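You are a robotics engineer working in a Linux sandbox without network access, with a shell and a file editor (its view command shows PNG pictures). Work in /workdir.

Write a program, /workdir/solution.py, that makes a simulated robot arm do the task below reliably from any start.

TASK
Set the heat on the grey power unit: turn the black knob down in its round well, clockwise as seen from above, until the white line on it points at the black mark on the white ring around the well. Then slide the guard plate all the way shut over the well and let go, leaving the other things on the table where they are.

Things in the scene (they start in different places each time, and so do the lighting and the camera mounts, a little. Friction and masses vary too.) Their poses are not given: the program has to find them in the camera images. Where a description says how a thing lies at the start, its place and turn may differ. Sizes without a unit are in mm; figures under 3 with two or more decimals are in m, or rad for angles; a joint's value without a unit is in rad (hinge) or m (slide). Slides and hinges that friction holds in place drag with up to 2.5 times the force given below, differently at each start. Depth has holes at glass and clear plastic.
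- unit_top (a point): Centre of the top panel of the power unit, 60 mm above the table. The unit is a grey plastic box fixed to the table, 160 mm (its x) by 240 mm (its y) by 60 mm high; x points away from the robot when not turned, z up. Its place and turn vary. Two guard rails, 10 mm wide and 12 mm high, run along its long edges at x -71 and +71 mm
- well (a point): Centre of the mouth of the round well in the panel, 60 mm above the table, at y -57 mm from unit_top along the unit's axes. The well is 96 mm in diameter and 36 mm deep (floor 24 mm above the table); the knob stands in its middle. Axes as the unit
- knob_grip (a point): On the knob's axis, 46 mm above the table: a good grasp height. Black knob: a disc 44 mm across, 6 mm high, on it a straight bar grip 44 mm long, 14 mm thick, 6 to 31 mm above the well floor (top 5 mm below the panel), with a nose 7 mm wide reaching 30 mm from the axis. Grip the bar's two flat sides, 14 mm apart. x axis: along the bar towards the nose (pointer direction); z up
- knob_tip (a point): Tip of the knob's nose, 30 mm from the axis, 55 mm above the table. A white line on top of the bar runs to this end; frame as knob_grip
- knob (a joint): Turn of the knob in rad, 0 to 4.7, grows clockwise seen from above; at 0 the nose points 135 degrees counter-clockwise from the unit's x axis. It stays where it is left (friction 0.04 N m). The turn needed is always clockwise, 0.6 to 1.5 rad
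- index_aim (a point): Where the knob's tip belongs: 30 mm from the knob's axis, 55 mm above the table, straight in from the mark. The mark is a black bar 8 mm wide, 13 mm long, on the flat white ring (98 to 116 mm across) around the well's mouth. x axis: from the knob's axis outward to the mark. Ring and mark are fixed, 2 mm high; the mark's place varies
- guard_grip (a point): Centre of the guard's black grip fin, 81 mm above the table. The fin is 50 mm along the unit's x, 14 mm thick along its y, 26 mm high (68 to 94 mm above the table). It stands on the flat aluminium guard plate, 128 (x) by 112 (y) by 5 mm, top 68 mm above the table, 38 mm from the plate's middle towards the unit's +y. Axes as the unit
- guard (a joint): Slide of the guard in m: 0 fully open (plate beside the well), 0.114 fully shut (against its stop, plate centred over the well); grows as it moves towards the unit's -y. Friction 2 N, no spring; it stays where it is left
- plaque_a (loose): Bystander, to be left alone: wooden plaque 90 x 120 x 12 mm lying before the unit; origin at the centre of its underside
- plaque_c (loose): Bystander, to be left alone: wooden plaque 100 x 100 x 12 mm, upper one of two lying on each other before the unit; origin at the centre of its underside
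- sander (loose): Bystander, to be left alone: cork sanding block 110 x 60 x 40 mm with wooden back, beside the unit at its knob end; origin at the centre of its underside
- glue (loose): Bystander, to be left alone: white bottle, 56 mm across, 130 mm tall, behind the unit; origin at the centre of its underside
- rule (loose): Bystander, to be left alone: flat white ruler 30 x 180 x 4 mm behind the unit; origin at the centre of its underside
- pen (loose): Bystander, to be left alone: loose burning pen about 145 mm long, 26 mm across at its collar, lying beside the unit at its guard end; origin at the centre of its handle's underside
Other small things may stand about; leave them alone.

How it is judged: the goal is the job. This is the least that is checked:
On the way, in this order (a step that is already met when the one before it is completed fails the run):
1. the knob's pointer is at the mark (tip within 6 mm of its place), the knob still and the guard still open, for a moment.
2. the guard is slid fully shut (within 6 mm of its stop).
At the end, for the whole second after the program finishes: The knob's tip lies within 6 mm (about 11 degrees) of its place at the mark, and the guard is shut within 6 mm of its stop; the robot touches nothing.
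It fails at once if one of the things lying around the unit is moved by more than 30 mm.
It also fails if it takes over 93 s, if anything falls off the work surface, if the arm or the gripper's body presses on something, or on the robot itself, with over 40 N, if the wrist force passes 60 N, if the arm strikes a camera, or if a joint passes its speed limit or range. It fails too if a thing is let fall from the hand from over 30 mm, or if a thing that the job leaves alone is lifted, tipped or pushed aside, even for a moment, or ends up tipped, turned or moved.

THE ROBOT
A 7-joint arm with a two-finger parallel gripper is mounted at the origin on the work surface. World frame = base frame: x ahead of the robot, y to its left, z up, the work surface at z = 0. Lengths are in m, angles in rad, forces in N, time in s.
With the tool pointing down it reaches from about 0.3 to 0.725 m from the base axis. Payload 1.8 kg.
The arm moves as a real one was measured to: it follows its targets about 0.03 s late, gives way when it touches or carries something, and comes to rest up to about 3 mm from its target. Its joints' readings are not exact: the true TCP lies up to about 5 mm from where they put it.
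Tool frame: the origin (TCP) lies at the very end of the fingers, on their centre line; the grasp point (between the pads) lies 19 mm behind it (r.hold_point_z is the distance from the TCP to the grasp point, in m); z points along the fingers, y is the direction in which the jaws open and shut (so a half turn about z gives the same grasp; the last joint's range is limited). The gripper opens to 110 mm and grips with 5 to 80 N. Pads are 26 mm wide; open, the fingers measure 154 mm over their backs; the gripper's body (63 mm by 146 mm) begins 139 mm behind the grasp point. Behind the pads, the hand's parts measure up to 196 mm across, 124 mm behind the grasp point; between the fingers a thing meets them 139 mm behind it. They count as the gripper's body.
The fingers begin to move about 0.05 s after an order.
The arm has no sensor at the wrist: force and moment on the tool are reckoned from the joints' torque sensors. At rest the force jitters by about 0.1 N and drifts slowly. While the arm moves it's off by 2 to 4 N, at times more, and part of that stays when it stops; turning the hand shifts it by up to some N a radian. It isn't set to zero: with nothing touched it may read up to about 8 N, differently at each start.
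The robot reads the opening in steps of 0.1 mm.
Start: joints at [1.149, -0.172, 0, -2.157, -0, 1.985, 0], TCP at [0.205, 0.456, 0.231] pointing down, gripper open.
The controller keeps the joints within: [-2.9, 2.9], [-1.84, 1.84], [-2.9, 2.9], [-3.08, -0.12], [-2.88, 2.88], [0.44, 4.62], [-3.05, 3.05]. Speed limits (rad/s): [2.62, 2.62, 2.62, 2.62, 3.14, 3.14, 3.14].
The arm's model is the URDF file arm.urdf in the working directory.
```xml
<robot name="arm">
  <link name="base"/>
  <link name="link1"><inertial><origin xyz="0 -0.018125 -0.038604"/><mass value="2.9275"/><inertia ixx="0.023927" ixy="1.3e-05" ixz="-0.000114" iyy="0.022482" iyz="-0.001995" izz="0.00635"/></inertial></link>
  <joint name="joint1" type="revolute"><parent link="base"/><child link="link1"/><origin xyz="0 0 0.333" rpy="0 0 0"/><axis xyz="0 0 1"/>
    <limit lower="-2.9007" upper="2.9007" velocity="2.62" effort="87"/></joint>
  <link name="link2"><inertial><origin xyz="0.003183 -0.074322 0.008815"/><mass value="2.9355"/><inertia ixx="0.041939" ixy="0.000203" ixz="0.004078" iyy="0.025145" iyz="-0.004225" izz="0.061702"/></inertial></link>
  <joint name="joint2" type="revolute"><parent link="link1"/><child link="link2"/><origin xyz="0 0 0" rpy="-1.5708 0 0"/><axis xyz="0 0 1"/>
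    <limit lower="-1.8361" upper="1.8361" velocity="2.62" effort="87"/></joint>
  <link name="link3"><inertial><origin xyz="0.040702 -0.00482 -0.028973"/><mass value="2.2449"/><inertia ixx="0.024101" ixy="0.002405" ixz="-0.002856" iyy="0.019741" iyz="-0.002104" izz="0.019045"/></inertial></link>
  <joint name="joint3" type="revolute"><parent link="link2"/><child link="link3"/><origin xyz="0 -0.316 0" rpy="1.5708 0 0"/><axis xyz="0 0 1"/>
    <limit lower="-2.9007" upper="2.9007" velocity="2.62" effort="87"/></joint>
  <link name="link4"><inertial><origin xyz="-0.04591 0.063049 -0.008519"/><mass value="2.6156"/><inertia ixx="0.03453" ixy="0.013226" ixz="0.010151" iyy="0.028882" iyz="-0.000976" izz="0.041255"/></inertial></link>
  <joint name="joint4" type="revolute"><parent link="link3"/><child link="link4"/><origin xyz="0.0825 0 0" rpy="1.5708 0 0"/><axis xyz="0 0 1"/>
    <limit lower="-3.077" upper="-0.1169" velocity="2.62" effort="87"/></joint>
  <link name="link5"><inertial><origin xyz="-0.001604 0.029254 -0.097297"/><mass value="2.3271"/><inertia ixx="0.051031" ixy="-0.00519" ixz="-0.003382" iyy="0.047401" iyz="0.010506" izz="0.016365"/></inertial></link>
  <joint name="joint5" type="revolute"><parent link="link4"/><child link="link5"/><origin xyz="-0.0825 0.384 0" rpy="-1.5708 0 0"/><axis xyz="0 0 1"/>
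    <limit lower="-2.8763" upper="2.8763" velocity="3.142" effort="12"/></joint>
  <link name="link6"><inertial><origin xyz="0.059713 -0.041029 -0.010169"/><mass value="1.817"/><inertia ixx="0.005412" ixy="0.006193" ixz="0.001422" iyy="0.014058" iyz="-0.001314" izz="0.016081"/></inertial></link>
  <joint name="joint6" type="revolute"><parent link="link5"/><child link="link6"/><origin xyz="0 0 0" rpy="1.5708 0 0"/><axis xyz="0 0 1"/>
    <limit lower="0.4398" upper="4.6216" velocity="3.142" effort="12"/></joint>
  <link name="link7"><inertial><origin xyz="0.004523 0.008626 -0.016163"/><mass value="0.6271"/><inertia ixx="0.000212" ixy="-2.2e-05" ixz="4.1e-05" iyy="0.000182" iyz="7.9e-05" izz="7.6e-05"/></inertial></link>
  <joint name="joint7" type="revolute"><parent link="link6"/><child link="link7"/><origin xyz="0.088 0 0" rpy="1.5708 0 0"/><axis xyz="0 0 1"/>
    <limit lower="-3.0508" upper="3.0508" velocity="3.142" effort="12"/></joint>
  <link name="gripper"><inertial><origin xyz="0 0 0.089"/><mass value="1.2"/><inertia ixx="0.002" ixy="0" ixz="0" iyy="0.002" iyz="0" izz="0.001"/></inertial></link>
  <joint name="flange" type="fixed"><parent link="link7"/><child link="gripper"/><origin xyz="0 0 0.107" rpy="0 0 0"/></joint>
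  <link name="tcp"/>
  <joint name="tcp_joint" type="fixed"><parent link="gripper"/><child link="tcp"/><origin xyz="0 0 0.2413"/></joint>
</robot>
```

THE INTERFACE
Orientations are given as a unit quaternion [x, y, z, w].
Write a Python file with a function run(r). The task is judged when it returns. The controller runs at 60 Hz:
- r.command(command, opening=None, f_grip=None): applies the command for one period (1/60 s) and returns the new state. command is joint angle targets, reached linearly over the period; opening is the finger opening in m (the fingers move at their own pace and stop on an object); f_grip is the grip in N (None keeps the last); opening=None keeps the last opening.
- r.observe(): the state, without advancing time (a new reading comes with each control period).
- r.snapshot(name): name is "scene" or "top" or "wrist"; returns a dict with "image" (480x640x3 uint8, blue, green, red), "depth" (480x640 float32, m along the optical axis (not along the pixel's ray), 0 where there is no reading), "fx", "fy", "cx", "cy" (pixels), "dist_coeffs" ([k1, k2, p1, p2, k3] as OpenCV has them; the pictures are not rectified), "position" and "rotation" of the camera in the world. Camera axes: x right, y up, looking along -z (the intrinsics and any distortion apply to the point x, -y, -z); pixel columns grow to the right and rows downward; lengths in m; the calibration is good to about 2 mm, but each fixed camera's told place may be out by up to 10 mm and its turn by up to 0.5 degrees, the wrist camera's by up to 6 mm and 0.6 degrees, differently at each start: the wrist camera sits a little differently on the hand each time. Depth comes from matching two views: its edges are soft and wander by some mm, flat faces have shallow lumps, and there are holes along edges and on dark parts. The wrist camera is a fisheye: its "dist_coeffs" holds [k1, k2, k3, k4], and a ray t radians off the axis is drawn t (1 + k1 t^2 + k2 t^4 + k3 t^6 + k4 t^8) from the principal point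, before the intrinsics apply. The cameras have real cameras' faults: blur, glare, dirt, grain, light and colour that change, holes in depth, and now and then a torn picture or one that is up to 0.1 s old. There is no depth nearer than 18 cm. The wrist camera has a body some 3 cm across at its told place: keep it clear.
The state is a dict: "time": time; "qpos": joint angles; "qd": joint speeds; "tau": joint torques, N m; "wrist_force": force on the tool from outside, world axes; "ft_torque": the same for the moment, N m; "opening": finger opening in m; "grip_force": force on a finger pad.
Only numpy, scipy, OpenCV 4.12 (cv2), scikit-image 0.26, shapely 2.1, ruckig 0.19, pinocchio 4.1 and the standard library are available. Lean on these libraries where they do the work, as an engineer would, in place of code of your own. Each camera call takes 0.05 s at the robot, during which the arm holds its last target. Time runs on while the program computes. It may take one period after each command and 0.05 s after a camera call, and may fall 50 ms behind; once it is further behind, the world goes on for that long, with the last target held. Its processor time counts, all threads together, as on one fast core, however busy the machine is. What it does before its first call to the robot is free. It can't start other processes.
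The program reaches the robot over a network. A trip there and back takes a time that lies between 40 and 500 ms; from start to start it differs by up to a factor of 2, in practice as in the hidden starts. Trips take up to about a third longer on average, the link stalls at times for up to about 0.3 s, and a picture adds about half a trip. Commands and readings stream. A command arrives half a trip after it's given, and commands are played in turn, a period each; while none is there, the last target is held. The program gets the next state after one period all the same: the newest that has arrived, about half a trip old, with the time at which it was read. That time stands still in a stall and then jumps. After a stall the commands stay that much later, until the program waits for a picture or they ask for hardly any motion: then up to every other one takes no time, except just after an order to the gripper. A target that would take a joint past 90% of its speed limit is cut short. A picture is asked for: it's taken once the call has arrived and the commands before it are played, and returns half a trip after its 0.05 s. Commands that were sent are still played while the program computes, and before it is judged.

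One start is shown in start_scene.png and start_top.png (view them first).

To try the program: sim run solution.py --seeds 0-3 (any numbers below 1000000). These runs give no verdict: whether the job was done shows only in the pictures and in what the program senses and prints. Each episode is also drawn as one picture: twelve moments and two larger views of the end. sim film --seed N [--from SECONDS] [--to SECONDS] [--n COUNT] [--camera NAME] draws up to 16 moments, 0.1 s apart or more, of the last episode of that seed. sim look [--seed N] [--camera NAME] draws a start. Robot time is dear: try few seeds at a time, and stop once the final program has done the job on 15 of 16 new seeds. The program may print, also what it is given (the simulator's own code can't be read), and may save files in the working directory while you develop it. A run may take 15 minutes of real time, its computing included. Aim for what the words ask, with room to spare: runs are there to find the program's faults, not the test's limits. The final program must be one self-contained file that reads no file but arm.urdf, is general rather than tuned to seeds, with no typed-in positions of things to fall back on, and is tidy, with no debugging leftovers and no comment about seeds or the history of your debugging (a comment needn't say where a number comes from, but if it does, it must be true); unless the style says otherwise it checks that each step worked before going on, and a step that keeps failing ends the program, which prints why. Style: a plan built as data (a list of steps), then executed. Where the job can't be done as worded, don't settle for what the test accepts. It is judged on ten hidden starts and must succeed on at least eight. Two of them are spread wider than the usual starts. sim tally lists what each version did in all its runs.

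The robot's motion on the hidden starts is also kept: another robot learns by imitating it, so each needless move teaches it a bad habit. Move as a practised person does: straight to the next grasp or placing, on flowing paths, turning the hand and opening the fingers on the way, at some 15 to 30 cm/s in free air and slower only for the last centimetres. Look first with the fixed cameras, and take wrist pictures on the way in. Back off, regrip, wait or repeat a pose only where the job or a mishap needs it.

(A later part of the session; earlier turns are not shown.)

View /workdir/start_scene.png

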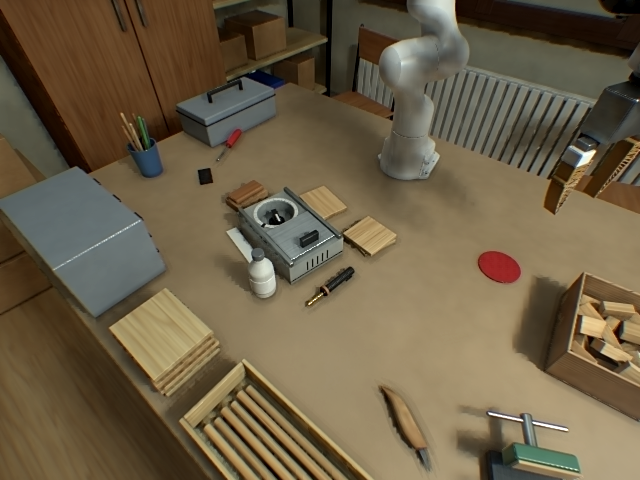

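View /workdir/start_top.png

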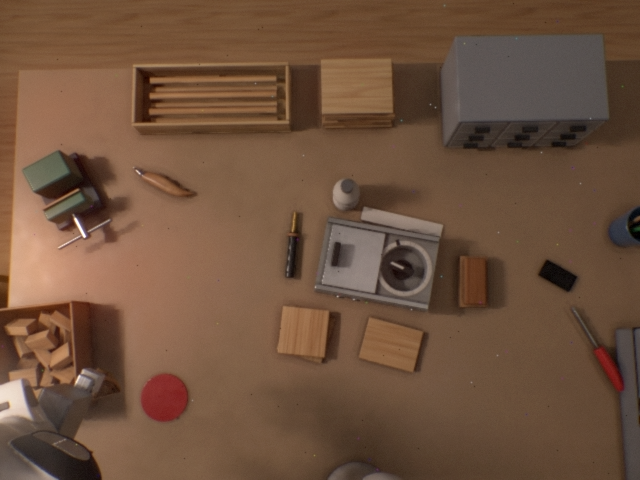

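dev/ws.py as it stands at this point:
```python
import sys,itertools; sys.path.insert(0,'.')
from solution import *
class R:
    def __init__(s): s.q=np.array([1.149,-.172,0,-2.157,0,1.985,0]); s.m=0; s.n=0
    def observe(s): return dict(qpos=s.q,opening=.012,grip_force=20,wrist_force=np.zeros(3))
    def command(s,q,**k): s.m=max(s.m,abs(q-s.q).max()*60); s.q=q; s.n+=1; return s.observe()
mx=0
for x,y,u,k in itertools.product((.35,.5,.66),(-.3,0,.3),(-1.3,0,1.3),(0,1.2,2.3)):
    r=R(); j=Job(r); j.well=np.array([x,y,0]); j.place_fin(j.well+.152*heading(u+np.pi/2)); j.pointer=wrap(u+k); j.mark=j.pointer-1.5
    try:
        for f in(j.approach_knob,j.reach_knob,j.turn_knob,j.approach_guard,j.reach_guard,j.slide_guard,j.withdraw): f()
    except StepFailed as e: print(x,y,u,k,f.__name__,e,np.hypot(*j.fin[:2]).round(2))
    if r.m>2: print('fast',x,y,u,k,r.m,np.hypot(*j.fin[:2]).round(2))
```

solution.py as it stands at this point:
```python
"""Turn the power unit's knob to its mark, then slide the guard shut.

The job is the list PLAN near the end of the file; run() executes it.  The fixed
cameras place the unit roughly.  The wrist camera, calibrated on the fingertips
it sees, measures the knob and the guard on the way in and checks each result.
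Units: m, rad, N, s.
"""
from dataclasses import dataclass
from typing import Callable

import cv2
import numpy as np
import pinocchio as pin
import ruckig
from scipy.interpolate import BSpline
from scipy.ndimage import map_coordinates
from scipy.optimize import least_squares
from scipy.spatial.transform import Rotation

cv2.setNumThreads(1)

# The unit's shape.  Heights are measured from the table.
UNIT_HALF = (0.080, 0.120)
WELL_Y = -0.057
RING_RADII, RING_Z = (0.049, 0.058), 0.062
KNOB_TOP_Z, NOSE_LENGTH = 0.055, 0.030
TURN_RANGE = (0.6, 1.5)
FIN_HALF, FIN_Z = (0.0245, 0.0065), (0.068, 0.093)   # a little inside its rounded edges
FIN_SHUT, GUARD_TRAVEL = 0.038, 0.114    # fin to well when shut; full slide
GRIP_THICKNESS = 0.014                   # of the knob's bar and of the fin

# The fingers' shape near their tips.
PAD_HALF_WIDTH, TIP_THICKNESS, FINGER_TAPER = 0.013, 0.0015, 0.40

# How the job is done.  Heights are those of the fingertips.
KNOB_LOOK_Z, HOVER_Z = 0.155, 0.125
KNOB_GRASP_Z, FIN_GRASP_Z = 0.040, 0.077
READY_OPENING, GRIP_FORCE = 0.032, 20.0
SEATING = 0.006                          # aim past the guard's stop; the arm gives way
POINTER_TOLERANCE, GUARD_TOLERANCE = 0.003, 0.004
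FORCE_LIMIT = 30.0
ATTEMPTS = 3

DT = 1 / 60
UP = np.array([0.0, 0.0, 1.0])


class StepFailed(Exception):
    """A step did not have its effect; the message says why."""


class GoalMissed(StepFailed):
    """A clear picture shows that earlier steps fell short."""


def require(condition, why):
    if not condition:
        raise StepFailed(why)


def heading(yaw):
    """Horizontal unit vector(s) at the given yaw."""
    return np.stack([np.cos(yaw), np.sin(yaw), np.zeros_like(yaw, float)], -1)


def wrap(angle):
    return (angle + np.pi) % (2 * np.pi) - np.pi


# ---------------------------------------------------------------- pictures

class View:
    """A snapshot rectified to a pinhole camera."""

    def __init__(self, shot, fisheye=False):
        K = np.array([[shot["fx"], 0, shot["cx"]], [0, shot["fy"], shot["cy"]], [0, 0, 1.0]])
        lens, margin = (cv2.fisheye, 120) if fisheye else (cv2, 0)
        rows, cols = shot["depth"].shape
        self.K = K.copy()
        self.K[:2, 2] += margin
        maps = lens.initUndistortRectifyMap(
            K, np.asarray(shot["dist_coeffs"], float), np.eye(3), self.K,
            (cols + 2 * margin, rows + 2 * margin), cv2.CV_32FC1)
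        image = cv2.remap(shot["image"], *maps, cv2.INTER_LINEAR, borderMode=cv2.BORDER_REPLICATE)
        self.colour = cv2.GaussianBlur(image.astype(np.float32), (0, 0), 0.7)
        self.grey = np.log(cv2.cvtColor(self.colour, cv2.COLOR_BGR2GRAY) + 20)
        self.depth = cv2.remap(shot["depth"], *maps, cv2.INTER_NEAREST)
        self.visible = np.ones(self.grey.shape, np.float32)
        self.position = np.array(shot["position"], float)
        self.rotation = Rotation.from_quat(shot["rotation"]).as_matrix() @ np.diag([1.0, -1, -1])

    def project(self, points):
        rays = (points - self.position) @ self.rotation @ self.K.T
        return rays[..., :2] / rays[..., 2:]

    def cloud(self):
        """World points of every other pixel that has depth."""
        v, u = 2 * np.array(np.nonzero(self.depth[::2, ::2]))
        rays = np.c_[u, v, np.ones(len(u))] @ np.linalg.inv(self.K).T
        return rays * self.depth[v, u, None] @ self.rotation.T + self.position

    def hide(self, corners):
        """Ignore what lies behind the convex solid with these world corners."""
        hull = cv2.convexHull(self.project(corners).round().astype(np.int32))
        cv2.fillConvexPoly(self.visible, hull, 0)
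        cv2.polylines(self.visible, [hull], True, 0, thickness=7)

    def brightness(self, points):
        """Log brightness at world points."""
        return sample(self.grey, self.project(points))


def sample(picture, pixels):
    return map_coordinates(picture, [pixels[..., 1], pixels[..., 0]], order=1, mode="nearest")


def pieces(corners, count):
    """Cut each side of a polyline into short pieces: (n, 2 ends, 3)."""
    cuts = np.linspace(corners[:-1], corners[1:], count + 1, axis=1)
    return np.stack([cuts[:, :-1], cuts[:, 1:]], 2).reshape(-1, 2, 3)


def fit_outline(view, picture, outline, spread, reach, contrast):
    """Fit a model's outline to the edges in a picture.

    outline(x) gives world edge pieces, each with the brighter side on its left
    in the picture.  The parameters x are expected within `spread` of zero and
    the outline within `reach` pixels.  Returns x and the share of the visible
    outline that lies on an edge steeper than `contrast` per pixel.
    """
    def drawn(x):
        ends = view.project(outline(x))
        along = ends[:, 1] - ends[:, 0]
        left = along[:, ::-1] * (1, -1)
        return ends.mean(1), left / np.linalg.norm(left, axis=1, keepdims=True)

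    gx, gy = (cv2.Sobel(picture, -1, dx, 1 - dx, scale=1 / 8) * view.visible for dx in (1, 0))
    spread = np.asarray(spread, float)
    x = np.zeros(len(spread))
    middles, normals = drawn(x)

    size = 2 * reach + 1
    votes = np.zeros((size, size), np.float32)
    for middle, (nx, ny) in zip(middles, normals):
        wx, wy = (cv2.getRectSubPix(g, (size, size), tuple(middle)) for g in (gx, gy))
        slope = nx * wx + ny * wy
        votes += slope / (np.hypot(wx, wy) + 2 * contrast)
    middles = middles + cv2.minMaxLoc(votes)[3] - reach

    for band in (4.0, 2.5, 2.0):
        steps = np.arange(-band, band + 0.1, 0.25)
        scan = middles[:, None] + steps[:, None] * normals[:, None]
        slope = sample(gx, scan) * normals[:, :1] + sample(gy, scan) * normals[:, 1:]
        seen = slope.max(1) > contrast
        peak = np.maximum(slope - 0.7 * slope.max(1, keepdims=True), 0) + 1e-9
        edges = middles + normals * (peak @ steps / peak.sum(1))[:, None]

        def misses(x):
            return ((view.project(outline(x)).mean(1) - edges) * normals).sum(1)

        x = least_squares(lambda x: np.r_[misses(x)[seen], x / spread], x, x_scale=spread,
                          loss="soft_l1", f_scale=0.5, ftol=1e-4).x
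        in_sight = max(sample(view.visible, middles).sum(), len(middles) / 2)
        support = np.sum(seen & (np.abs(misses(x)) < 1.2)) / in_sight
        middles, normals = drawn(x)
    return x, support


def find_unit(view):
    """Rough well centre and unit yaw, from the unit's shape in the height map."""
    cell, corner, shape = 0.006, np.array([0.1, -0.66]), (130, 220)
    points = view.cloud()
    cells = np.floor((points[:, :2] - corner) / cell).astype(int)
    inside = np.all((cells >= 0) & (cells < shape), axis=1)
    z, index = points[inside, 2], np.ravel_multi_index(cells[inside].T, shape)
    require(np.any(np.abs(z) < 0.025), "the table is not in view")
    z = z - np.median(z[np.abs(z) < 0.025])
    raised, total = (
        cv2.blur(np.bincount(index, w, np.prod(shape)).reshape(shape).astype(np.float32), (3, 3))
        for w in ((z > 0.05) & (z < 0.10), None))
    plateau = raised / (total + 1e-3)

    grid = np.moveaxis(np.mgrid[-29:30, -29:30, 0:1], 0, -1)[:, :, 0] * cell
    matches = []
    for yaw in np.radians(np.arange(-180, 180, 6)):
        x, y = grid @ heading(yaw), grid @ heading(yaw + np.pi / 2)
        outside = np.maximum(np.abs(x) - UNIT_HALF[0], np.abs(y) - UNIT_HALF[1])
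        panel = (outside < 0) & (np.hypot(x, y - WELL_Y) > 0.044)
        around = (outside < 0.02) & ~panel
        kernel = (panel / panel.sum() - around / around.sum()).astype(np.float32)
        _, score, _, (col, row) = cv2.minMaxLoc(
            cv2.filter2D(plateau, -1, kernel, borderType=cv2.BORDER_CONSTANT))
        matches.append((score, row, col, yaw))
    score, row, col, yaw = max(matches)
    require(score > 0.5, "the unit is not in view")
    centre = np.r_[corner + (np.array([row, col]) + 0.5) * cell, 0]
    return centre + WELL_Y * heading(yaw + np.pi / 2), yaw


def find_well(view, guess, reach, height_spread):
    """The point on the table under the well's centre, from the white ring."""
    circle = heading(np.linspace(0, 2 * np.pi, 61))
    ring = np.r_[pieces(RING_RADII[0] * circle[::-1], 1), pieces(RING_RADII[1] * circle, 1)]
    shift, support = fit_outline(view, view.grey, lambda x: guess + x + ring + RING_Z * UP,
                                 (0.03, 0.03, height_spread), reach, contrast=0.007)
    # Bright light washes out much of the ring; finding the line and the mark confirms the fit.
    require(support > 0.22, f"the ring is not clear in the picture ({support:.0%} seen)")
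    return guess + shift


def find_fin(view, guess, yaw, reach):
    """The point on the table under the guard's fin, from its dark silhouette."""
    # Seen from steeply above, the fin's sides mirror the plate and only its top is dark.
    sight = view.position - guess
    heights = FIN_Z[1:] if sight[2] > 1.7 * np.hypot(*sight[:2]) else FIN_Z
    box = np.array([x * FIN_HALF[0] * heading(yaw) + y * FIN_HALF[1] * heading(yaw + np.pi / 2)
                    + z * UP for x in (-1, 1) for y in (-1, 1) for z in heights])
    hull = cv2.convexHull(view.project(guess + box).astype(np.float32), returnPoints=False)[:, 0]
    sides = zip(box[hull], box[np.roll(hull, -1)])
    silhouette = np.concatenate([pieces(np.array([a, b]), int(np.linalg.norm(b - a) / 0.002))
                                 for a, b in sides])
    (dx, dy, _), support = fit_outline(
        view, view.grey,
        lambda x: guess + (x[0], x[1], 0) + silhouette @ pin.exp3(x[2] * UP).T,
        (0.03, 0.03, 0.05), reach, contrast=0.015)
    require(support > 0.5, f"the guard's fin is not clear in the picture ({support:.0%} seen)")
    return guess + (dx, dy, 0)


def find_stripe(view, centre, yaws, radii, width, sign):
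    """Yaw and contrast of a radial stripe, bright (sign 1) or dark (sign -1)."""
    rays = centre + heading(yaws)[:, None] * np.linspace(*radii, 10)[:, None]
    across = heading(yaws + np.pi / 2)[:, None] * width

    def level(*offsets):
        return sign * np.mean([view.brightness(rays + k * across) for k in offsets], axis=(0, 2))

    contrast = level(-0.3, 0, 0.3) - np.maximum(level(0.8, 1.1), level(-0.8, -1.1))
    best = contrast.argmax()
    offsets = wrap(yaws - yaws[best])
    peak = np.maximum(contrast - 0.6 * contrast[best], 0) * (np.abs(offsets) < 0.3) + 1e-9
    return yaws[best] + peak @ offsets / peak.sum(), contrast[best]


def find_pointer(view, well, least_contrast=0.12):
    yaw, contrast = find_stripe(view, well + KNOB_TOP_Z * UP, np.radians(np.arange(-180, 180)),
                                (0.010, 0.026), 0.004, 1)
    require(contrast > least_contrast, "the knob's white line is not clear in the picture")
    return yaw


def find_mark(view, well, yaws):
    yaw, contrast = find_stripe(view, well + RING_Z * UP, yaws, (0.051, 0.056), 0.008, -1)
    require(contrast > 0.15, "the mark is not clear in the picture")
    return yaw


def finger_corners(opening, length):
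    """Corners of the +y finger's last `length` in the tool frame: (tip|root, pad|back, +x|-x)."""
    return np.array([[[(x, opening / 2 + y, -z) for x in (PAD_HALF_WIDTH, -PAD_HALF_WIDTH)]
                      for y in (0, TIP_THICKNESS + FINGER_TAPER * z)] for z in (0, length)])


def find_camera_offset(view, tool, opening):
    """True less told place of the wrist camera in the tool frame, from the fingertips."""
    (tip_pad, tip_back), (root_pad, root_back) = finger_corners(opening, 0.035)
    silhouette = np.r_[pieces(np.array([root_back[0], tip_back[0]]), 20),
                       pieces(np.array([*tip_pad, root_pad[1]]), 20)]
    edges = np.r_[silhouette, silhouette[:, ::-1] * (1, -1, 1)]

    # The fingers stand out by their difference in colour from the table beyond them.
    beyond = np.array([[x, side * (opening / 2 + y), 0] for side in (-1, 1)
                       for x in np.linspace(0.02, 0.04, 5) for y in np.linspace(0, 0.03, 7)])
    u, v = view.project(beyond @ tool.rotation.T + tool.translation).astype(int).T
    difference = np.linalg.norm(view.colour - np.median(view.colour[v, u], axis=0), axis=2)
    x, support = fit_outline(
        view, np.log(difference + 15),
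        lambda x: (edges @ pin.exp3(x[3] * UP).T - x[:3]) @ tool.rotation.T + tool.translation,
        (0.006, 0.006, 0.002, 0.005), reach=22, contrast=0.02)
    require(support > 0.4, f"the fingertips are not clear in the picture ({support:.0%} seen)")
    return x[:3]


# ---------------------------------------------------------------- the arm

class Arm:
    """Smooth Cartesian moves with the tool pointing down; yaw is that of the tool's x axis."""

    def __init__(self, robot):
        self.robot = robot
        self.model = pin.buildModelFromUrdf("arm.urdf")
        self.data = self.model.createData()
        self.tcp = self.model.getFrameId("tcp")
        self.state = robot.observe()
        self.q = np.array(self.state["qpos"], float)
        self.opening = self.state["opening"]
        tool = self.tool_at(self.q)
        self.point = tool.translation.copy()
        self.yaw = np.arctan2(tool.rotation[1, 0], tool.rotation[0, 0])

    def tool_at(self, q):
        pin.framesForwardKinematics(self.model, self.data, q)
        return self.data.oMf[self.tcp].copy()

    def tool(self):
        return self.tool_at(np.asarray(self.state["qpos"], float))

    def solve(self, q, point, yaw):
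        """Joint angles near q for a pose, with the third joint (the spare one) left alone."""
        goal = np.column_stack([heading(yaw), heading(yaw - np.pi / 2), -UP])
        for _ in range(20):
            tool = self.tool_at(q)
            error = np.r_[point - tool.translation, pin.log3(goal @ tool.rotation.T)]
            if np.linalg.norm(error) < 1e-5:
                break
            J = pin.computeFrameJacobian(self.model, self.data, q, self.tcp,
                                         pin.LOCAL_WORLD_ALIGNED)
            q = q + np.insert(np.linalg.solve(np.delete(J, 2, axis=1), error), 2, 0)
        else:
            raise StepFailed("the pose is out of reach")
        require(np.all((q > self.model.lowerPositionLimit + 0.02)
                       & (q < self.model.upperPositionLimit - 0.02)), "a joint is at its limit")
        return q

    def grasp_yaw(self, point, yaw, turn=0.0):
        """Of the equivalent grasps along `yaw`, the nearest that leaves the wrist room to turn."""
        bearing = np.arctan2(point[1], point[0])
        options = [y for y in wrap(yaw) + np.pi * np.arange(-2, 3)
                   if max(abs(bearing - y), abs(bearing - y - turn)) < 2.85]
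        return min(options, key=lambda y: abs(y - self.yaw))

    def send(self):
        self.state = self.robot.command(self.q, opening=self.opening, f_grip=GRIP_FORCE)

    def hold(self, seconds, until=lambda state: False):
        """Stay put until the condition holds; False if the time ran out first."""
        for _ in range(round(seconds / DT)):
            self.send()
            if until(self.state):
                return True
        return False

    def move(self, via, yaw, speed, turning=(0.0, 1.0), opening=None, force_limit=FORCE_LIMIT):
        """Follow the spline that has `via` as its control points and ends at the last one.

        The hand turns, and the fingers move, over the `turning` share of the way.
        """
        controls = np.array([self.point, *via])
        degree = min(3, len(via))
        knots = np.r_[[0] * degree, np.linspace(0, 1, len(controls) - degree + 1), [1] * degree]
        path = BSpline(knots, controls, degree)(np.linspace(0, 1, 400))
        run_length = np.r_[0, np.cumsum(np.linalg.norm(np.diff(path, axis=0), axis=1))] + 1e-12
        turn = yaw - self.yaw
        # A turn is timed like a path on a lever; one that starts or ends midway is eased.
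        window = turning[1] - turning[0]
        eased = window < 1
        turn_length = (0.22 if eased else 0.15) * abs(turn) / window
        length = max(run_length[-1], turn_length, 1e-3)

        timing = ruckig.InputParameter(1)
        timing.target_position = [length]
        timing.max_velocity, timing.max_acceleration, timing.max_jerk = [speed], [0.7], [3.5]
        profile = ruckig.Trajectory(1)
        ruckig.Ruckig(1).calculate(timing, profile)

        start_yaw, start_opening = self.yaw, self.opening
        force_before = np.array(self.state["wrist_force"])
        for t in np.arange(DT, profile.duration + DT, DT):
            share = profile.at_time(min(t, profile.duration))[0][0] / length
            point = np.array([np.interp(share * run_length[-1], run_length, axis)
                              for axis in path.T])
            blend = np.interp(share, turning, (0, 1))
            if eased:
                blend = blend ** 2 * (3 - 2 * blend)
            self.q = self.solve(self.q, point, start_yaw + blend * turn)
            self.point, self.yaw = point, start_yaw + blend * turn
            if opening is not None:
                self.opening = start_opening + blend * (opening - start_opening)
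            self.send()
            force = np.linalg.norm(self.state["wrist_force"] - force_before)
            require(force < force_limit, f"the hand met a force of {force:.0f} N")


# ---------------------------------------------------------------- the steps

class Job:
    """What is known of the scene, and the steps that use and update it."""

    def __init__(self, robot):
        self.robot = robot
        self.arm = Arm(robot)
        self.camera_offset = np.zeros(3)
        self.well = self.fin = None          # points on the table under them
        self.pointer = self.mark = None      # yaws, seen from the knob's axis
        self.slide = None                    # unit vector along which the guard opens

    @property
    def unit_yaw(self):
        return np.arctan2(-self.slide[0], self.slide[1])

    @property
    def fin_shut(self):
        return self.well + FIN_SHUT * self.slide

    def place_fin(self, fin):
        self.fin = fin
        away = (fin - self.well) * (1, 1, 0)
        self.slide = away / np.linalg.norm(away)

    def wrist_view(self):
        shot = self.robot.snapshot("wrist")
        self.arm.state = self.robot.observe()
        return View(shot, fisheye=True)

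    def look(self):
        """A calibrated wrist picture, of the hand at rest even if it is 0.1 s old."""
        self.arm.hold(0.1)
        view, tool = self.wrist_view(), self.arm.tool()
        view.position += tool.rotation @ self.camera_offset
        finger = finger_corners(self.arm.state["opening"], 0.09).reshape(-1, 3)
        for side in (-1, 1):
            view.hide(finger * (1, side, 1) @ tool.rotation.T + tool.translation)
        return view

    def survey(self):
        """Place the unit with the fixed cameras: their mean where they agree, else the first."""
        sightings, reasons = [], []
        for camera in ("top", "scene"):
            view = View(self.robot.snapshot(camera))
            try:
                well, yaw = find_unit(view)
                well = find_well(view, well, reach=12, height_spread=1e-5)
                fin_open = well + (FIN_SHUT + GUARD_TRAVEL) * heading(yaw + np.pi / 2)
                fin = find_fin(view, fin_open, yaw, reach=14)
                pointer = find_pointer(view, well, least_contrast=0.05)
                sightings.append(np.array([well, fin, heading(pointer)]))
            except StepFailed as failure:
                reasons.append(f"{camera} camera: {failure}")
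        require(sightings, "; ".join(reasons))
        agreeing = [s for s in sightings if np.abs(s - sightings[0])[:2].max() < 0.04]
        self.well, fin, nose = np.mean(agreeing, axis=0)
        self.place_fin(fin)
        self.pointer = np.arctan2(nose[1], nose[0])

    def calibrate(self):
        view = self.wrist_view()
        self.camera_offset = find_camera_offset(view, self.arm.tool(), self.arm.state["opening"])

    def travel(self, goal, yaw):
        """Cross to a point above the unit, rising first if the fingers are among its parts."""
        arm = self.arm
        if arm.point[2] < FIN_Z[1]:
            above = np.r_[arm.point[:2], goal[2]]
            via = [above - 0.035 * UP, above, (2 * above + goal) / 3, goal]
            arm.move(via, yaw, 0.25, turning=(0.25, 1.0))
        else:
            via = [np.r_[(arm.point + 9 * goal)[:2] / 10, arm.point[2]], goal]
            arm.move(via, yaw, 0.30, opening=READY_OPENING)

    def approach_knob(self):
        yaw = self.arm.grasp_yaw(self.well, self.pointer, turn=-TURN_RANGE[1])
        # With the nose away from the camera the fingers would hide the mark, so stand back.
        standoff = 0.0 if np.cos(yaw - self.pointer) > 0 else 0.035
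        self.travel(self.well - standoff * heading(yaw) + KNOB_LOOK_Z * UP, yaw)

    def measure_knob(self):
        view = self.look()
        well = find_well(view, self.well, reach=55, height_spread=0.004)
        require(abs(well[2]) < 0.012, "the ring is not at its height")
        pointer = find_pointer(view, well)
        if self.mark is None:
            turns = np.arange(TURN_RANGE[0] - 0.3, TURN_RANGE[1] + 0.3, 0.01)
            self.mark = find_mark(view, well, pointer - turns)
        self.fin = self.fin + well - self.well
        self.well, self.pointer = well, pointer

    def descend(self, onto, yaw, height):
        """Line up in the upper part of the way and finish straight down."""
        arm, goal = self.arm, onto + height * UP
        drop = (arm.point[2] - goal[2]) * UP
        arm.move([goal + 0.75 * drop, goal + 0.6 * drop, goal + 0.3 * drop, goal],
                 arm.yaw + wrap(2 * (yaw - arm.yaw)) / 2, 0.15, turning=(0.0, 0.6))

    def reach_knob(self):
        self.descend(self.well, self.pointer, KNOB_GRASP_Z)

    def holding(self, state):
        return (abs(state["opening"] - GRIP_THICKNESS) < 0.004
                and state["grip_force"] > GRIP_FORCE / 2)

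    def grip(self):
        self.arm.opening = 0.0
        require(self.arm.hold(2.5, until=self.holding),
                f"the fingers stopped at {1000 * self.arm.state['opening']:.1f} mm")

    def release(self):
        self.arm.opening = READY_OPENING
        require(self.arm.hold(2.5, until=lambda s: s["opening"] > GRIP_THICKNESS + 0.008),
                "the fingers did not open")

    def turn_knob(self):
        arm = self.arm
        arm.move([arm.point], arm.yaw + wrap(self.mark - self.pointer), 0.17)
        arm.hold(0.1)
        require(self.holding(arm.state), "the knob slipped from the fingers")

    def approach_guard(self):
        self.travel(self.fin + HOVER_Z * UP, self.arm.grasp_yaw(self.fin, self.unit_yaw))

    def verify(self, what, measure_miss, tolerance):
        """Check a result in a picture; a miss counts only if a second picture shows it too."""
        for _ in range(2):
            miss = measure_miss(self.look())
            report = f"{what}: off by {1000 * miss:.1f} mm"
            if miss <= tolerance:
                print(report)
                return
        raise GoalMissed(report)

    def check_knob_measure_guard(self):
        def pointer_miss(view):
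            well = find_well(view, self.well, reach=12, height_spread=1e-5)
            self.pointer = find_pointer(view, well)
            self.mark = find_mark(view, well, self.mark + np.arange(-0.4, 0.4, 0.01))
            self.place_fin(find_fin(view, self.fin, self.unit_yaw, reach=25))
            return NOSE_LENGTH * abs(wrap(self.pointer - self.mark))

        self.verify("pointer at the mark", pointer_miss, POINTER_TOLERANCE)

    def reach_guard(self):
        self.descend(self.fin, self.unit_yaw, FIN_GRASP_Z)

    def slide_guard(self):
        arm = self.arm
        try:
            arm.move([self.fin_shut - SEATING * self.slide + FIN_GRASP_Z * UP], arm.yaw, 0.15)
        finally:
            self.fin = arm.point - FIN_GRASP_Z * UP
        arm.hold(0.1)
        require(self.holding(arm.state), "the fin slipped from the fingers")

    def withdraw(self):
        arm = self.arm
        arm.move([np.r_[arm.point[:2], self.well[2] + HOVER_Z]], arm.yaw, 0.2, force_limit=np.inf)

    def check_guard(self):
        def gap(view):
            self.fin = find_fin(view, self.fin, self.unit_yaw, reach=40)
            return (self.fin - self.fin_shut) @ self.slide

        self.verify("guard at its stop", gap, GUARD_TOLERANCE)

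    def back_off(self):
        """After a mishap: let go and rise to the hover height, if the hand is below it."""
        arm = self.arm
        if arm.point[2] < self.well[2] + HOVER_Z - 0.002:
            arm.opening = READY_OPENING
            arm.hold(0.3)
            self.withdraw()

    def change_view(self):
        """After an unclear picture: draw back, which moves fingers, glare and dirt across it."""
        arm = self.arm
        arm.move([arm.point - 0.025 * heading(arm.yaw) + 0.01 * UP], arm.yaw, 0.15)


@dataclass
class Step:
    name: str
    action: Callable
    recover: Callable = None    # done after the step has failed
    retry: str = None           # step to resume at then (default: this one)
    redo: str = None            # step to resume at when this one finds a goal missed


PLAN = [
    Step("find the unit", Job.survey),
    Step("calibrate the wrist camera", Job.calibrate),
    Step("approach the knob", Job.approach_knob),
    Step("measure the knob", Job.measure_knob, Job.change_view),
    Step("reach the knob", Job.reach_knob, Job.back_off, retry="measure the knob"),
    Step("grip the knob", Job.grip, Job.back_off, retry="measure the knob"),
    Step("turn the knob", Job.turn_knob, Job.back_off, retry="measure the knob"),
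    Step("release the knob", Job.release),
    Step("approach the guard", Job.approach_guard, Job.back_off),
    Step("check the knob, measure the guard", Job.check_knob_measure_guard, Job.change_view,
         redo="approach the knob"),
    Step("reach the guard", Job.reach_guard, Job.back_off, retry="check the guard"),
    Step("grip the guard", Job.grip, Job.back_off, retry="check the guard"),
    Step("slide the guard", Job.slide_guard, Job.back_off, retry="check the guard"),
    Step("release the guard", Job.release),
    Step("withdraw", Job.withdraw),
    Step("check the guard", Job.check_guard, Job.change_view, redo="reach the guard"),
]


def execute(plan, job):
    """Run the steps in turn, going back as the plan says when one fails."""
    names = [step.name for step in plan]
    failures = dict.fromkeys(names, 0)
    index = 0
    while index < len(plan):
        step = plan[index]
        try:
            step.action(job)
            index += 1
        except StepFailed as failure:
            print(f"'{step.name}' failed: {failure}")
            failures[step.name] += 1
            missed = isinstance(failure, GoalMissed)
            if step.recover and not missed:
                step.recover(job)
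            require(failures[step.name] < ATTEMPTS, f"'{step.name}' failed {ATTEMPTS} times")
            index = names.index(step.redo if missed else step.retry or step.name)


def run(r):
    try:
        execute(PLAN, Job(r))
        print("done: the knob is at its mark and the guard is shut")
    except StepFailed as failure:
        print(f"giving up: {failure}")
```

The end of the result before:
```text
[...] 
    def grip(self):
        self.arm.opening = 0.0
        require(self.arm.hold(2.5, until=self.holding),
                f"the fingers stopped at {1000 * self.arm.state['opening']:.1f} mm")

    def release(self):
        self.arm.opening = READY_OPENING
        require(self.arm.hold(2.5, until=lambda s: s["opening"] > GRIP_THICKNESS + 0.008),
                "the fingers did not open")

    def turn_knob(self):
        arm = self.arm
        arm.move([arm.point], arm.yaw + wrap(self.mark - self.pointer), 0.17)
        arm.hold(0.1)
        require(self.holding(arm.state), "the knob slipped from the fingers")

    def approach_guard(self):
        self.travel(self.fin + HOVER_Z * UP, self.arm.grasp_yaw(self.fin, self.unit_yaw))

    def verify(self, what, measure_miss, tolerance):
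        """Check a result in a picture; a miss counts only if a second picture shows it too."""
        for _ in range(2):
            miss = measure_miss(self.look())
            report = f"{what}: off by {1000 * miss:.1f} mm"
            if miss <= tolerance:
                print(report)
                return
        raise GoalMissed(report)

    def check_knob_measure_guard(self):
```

```bash
cd /workdir; sed -i 's/^ATTEMPTS = 3/ATTEMPTS = 4/; s/require(contrast > 0.15,/require(contrast > 0.10,/; s/axis=1))\] + 1e-12/axis=1))]/' solution.py; python dev/ws.py | grep -vc fast; md5sum solution.py; sim run solution.py --seeds 1000-1007 | grep -vE "drawn|printed"
```

```text
15
97f08caba57f8726b2a1d70d9ef7801f  solution.py
seed 1000: ran (14.4 s, 0.27 s of it while the program computed)
  peaks (forces smoothed over 0.04 s; joint_speed as a share of its limit): {'wrist_N': 6.5, 'joint_speed': 0.39}
    pointer at the mark: off by 0.2 mm
    guard at its stop: off by -1.0 mm
    done: the knob is at its mark and the guard is shut
seed 1001: ran (16.17 s, 0.31 s of it while the program computed)
  peaks (forces smoothed over 0.04 s; joint_speed as a share of its limit): {'wrist_N': 7.59, 'joint_speed': 0.42}
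    pointer at the mark: off by 0.2 mm
    guard at its stop: off by 0.5 mm
    done: the knob is at its mark and the guard is shut
seed 1002: ran (14.62 s, 0.25 s of it while the program computed)
  peaks (forces smoothed over 0.04 s; joint_speed as a share of its limit): {'wrist_N': 8.19, 'joint_speed': 0.36}
    pointer at the mark: off by 0.1 mm
    guard at its stop: off by 1.3 mm
    done: the knob is at its mark and the guard is shut
seed 1003: ran (16.12 s, 0.25 s of it while the program computed)
  peaks (forces smoothed over 0.04 s; joint_speed as a share of its limit): {'wrist_N': 5.96, 'joint_speed': 0.36}
    pointer at the mark: off by 0.5 mm
    guard at its stop: off by -1.1 mm
    done: the knob is at its mark and the guard is shut
seed 1004: ran (14.57 s, 0.27 s of it while the program computed)
  peaks (forces smoothed over 0.04 s; joint_speed as a share of its limit): {'wrist_N': 8.84, 'joint_speed': 0.36}
    pointer at the mark: off by 1.0 mm
    guard at its stop: off by 1.5 mm
    done: the knob is at its mark and the guard is shut
seed 1005: ran (14.68 s, 0.26 s of it while the program computed)
  peaks (forces smoothed over 0.04 s; joint_speed as a share of its limit): {'wrist_N': 7.32, 'joint_speed': 0.38}
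    pointer at the mark: off by 0.6 mm
    guard at its stop: off by -0.5 mm
    done: the knob is at its mark and the guard is shut
seed 1006: ran (14.96 s, 0.23 s of it while the program computed)
  peaks (forces smoothed over 0.04 s; joint_speed as a share of its limit): {'wrist_N': 7.45, 'joint_speed': 0.36}
    pointer at the mark: off by 0.3 mm
    guard at its stop: off by 0.0 mm
    done: the knob is at its mark and the guard is shut
seed 1007: ran (14.83 s, 0.32 s of it while the program computed)
  peaks (forces smoothed over 0.04 s; joint_speed as a share of its limit): {'wrist_N': 8.33, 'joint_speed': 0.36}
    pointer at the mark: off by 0.3 mm
    guard at its stop: off by 1.0 mm
    done: the knob is at its mark and the guard is shut
8 run
```

```bash
cd /workdir; sim run solution.py --seeds 1008-1015 | grep -vE "drawn|printed"; sim tally; python - <<'E'
import cv2,glob,numpy as np
T=[]
for s in range(1000,1016):
    im=cv2.imread(glob.glob(f'pics/film_*_{s}.png')[0]); T.append(cv2.resize(np.hstack([cv2.resize(im[:225,:300],(400,300)),cv2.resize(im[450:675,900:],(400,300)),cv2.resize(im[675:,:600],(400,300))]),(960,240)))
cv2.imwrite('dev/v.png',np.vstack([np.hstack(T[i:i+2]) for i in range(0,16,2)]))
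E
sim film --seed 1004 --from 4 --to 13 --n 16 --camera wrist
```

View /workdir/dev/v.png

```text
seed 1008: ran (14.87 s, 0.24 s of it while the program computed)
  peaks (forces smoothed over 0.04 s; joint_speed as a share of its limit): {'wrist_N': 7.58, 'joint_speed': 0.42}
    pointer at the mark: off by 0.2 mm
    guard at its stop: off by -0.0 mm
    done: the knob is at its mark and the guard is shut
seed 1009: ran (14.59 s, 0.25 s of it while the program computed)
  peaks (forces smoothed over 0.04 s; joint_speed as a share of its limit): {'wrist_N': 7.05, 'joint_speed': 0.37}
    pointer at the mark: off by 0.1 mm
    guard at its stop: off by 0.8 mm
    done: the knob is at its mark and the guard is shut
seed 1010: ran (14.32 s, 0.25 s of it while the program computed)
  peaks (forces smoothed over 0.04 s; joint_speed as a share of its limit): {'wrist_N': 6.71, 'joint_speed': 0.4}
    pointer at the mark: off by 0.3 mm
    guard at its stop: off by -1.1 mm
    done: the knob is at its mark and the guard is shut
seed 1011: ran (14.21 s, 0.28 s of it while the program computed)
  peaks (forces smoothed over 0.04 s; joint_speed as a share of its limit): {'wrist_N': 6.37, 'joint_speed': 0.5}
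    pointer at the mark: off by 0.0 mm
    guard at its stop: off by 0.2 mm
    done: the knob is at its mark and the guard is shut
seed 1012: ran (15.02 s, 0.28 s of it while the program computed)
  peaks (forces smoothed over 0.04 s; joint_speed as a share of its limit): {'wrist_N': 6.96, 'joint_speed': 0.36}
    pointer at the mark: off by 0.1 mm
    guard at its stop: off by -0.0 mm
    done: the knob is at its mark and the guard is shut
seed 1013: ran (15.53 s, 0.34 s of it while the program computed)
  peaks (forces smoothed over 0.04 s; joint_speed as a share of its limit): {'wrist_N': 5.54, 'joint_speed': 0.36}
    pointer at the mark: off by 0.6 mm
    guard at its stop: off by -0.6 mm
    done: the knob is at its mark and the guard is shut
seed 1014: ran (15.34 s, 0.3 s of it while the program computed)
  peaks (forces smoothed over 0.04 s; joint_speed as a share of its limit): {'wrist_N': 6.6, 'joint_speed': 0.38}
    pointer at the mark: off by 0.5 mm
    guard at its stop: off by -0.5 mm
    done: the knob is at its mark and the guard is shut
seed 1015: ran (15.09 s, 0.23 s of it while the program computed)
  peaks (forces smoothed over 0.04 s; joint_speed as a share of its limit): {'wrist_N': 8.04, 'joint_speed': 0.42}
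    pointer at the mark: off by 0.3 mm
    guard at its stop: off by 2.3 mm
    done: the knob is at its mark and the guard is shut
8 run
version 1, dev/grab0.py: 2 runs, on seeds 0-1; peak wrist force 0 N, highest fall 0 mm, largest shift of a thing to be left alone 0 mm
version 2, dev/grab1.py: 8 runs, on seeds 1-8; peak wrist force 4 N, highest fall 0 mm, largest shift of a thing to be left alone 0 mm
version 3, dev/logged.py: 3 runs, on seeds 1-3; peak wrist force 6 N, highest fall 0 mm, largest shift of a thing to be left alone 0 mm
version 4, dev/fault.py: 1 runs, on seeds 8; peak wrist force 8 N, highest fall 0 mm, largest shift of a thing to be left alone 0 mm
version 5, dev/flip.py: 1 runs, on seeds 5; peak wrist force 3 N, highest fall 0 mm, largest shift of a thing to be left alone 0 mm
version 6, dev/flip.py: 1 runs, on seeds 8; peak wrist force 8 N, highest fall 0 mm, largest shift of a thing to be left alone 0 mm
version 7, dev/logged.py: 6 runs, on seeds 20-25; peak wrist force 9 N, highest fall 0 mm, largest shift of a thing to be left alone 0 mm
version 8, dev/logged.py: 6 runs, on seeds 24,30-34; peak wrist force 8 N, highest fall 0 mm, largest shift of a thing to be left alone 0 mm
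version 9, dev/fault.py: 1 runs, on seeds 6; peak wrist force 5 N, highest fall 0 mm, largest shift of a thing to be left alone 0 mm
version 10, solution.py as it stands: 16 runs, on seeds 1000-1015; peak wrist force 9 N, highest fall 0 mm, largest shift of a thing to be left alone 0 mm
picture: /workdir/pics/part_0_1004.png
```

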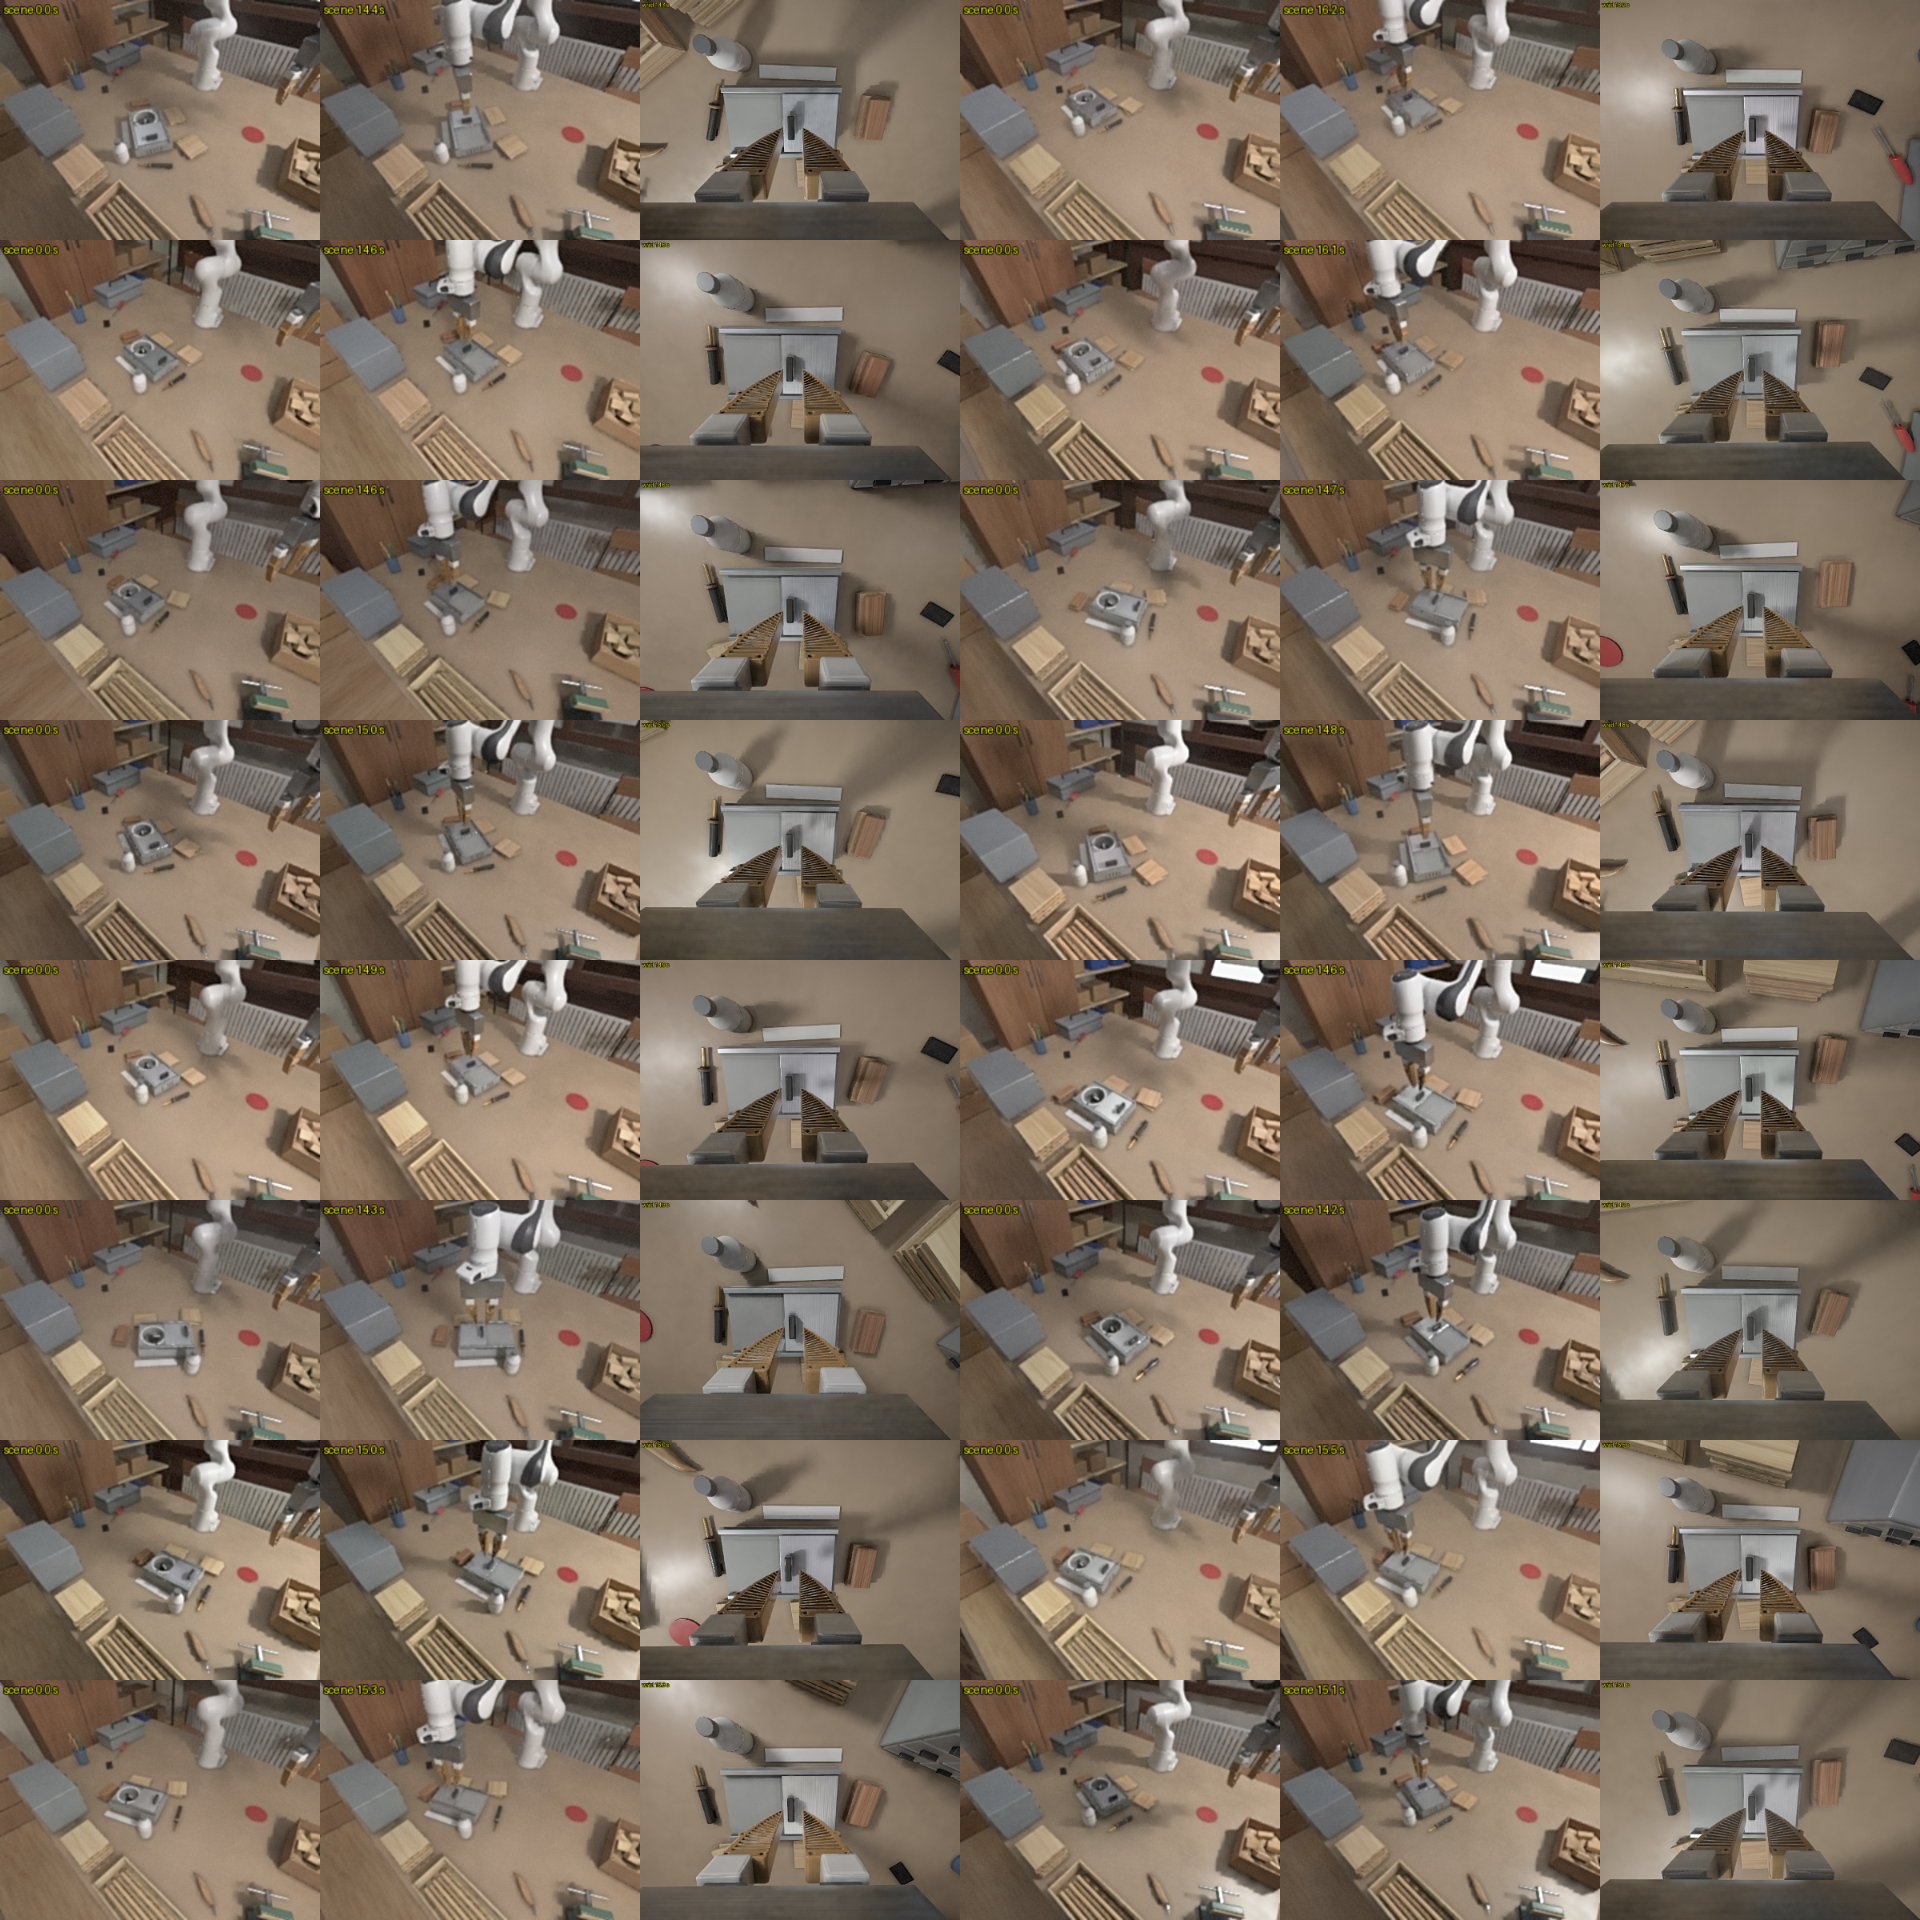

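View /workdir/pics/part_0_1004.png

```bash
cd /workdir; md5sum solution.py; grep -nE "seed|debug|open\(|pickle" solution.py; rm -rf __pycache__
```

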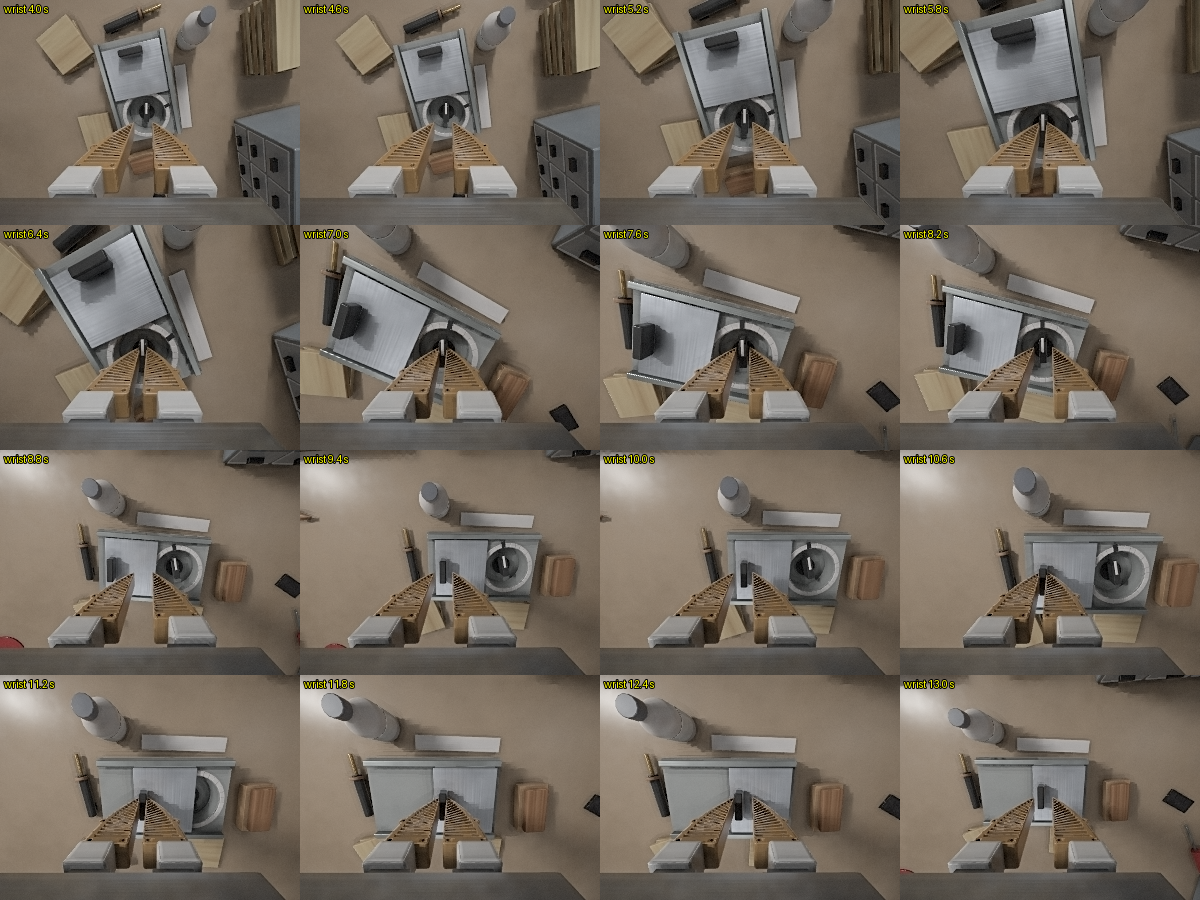

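```text
97f08caba57f8726b2a1d70d9ef7801f  solution.py
```

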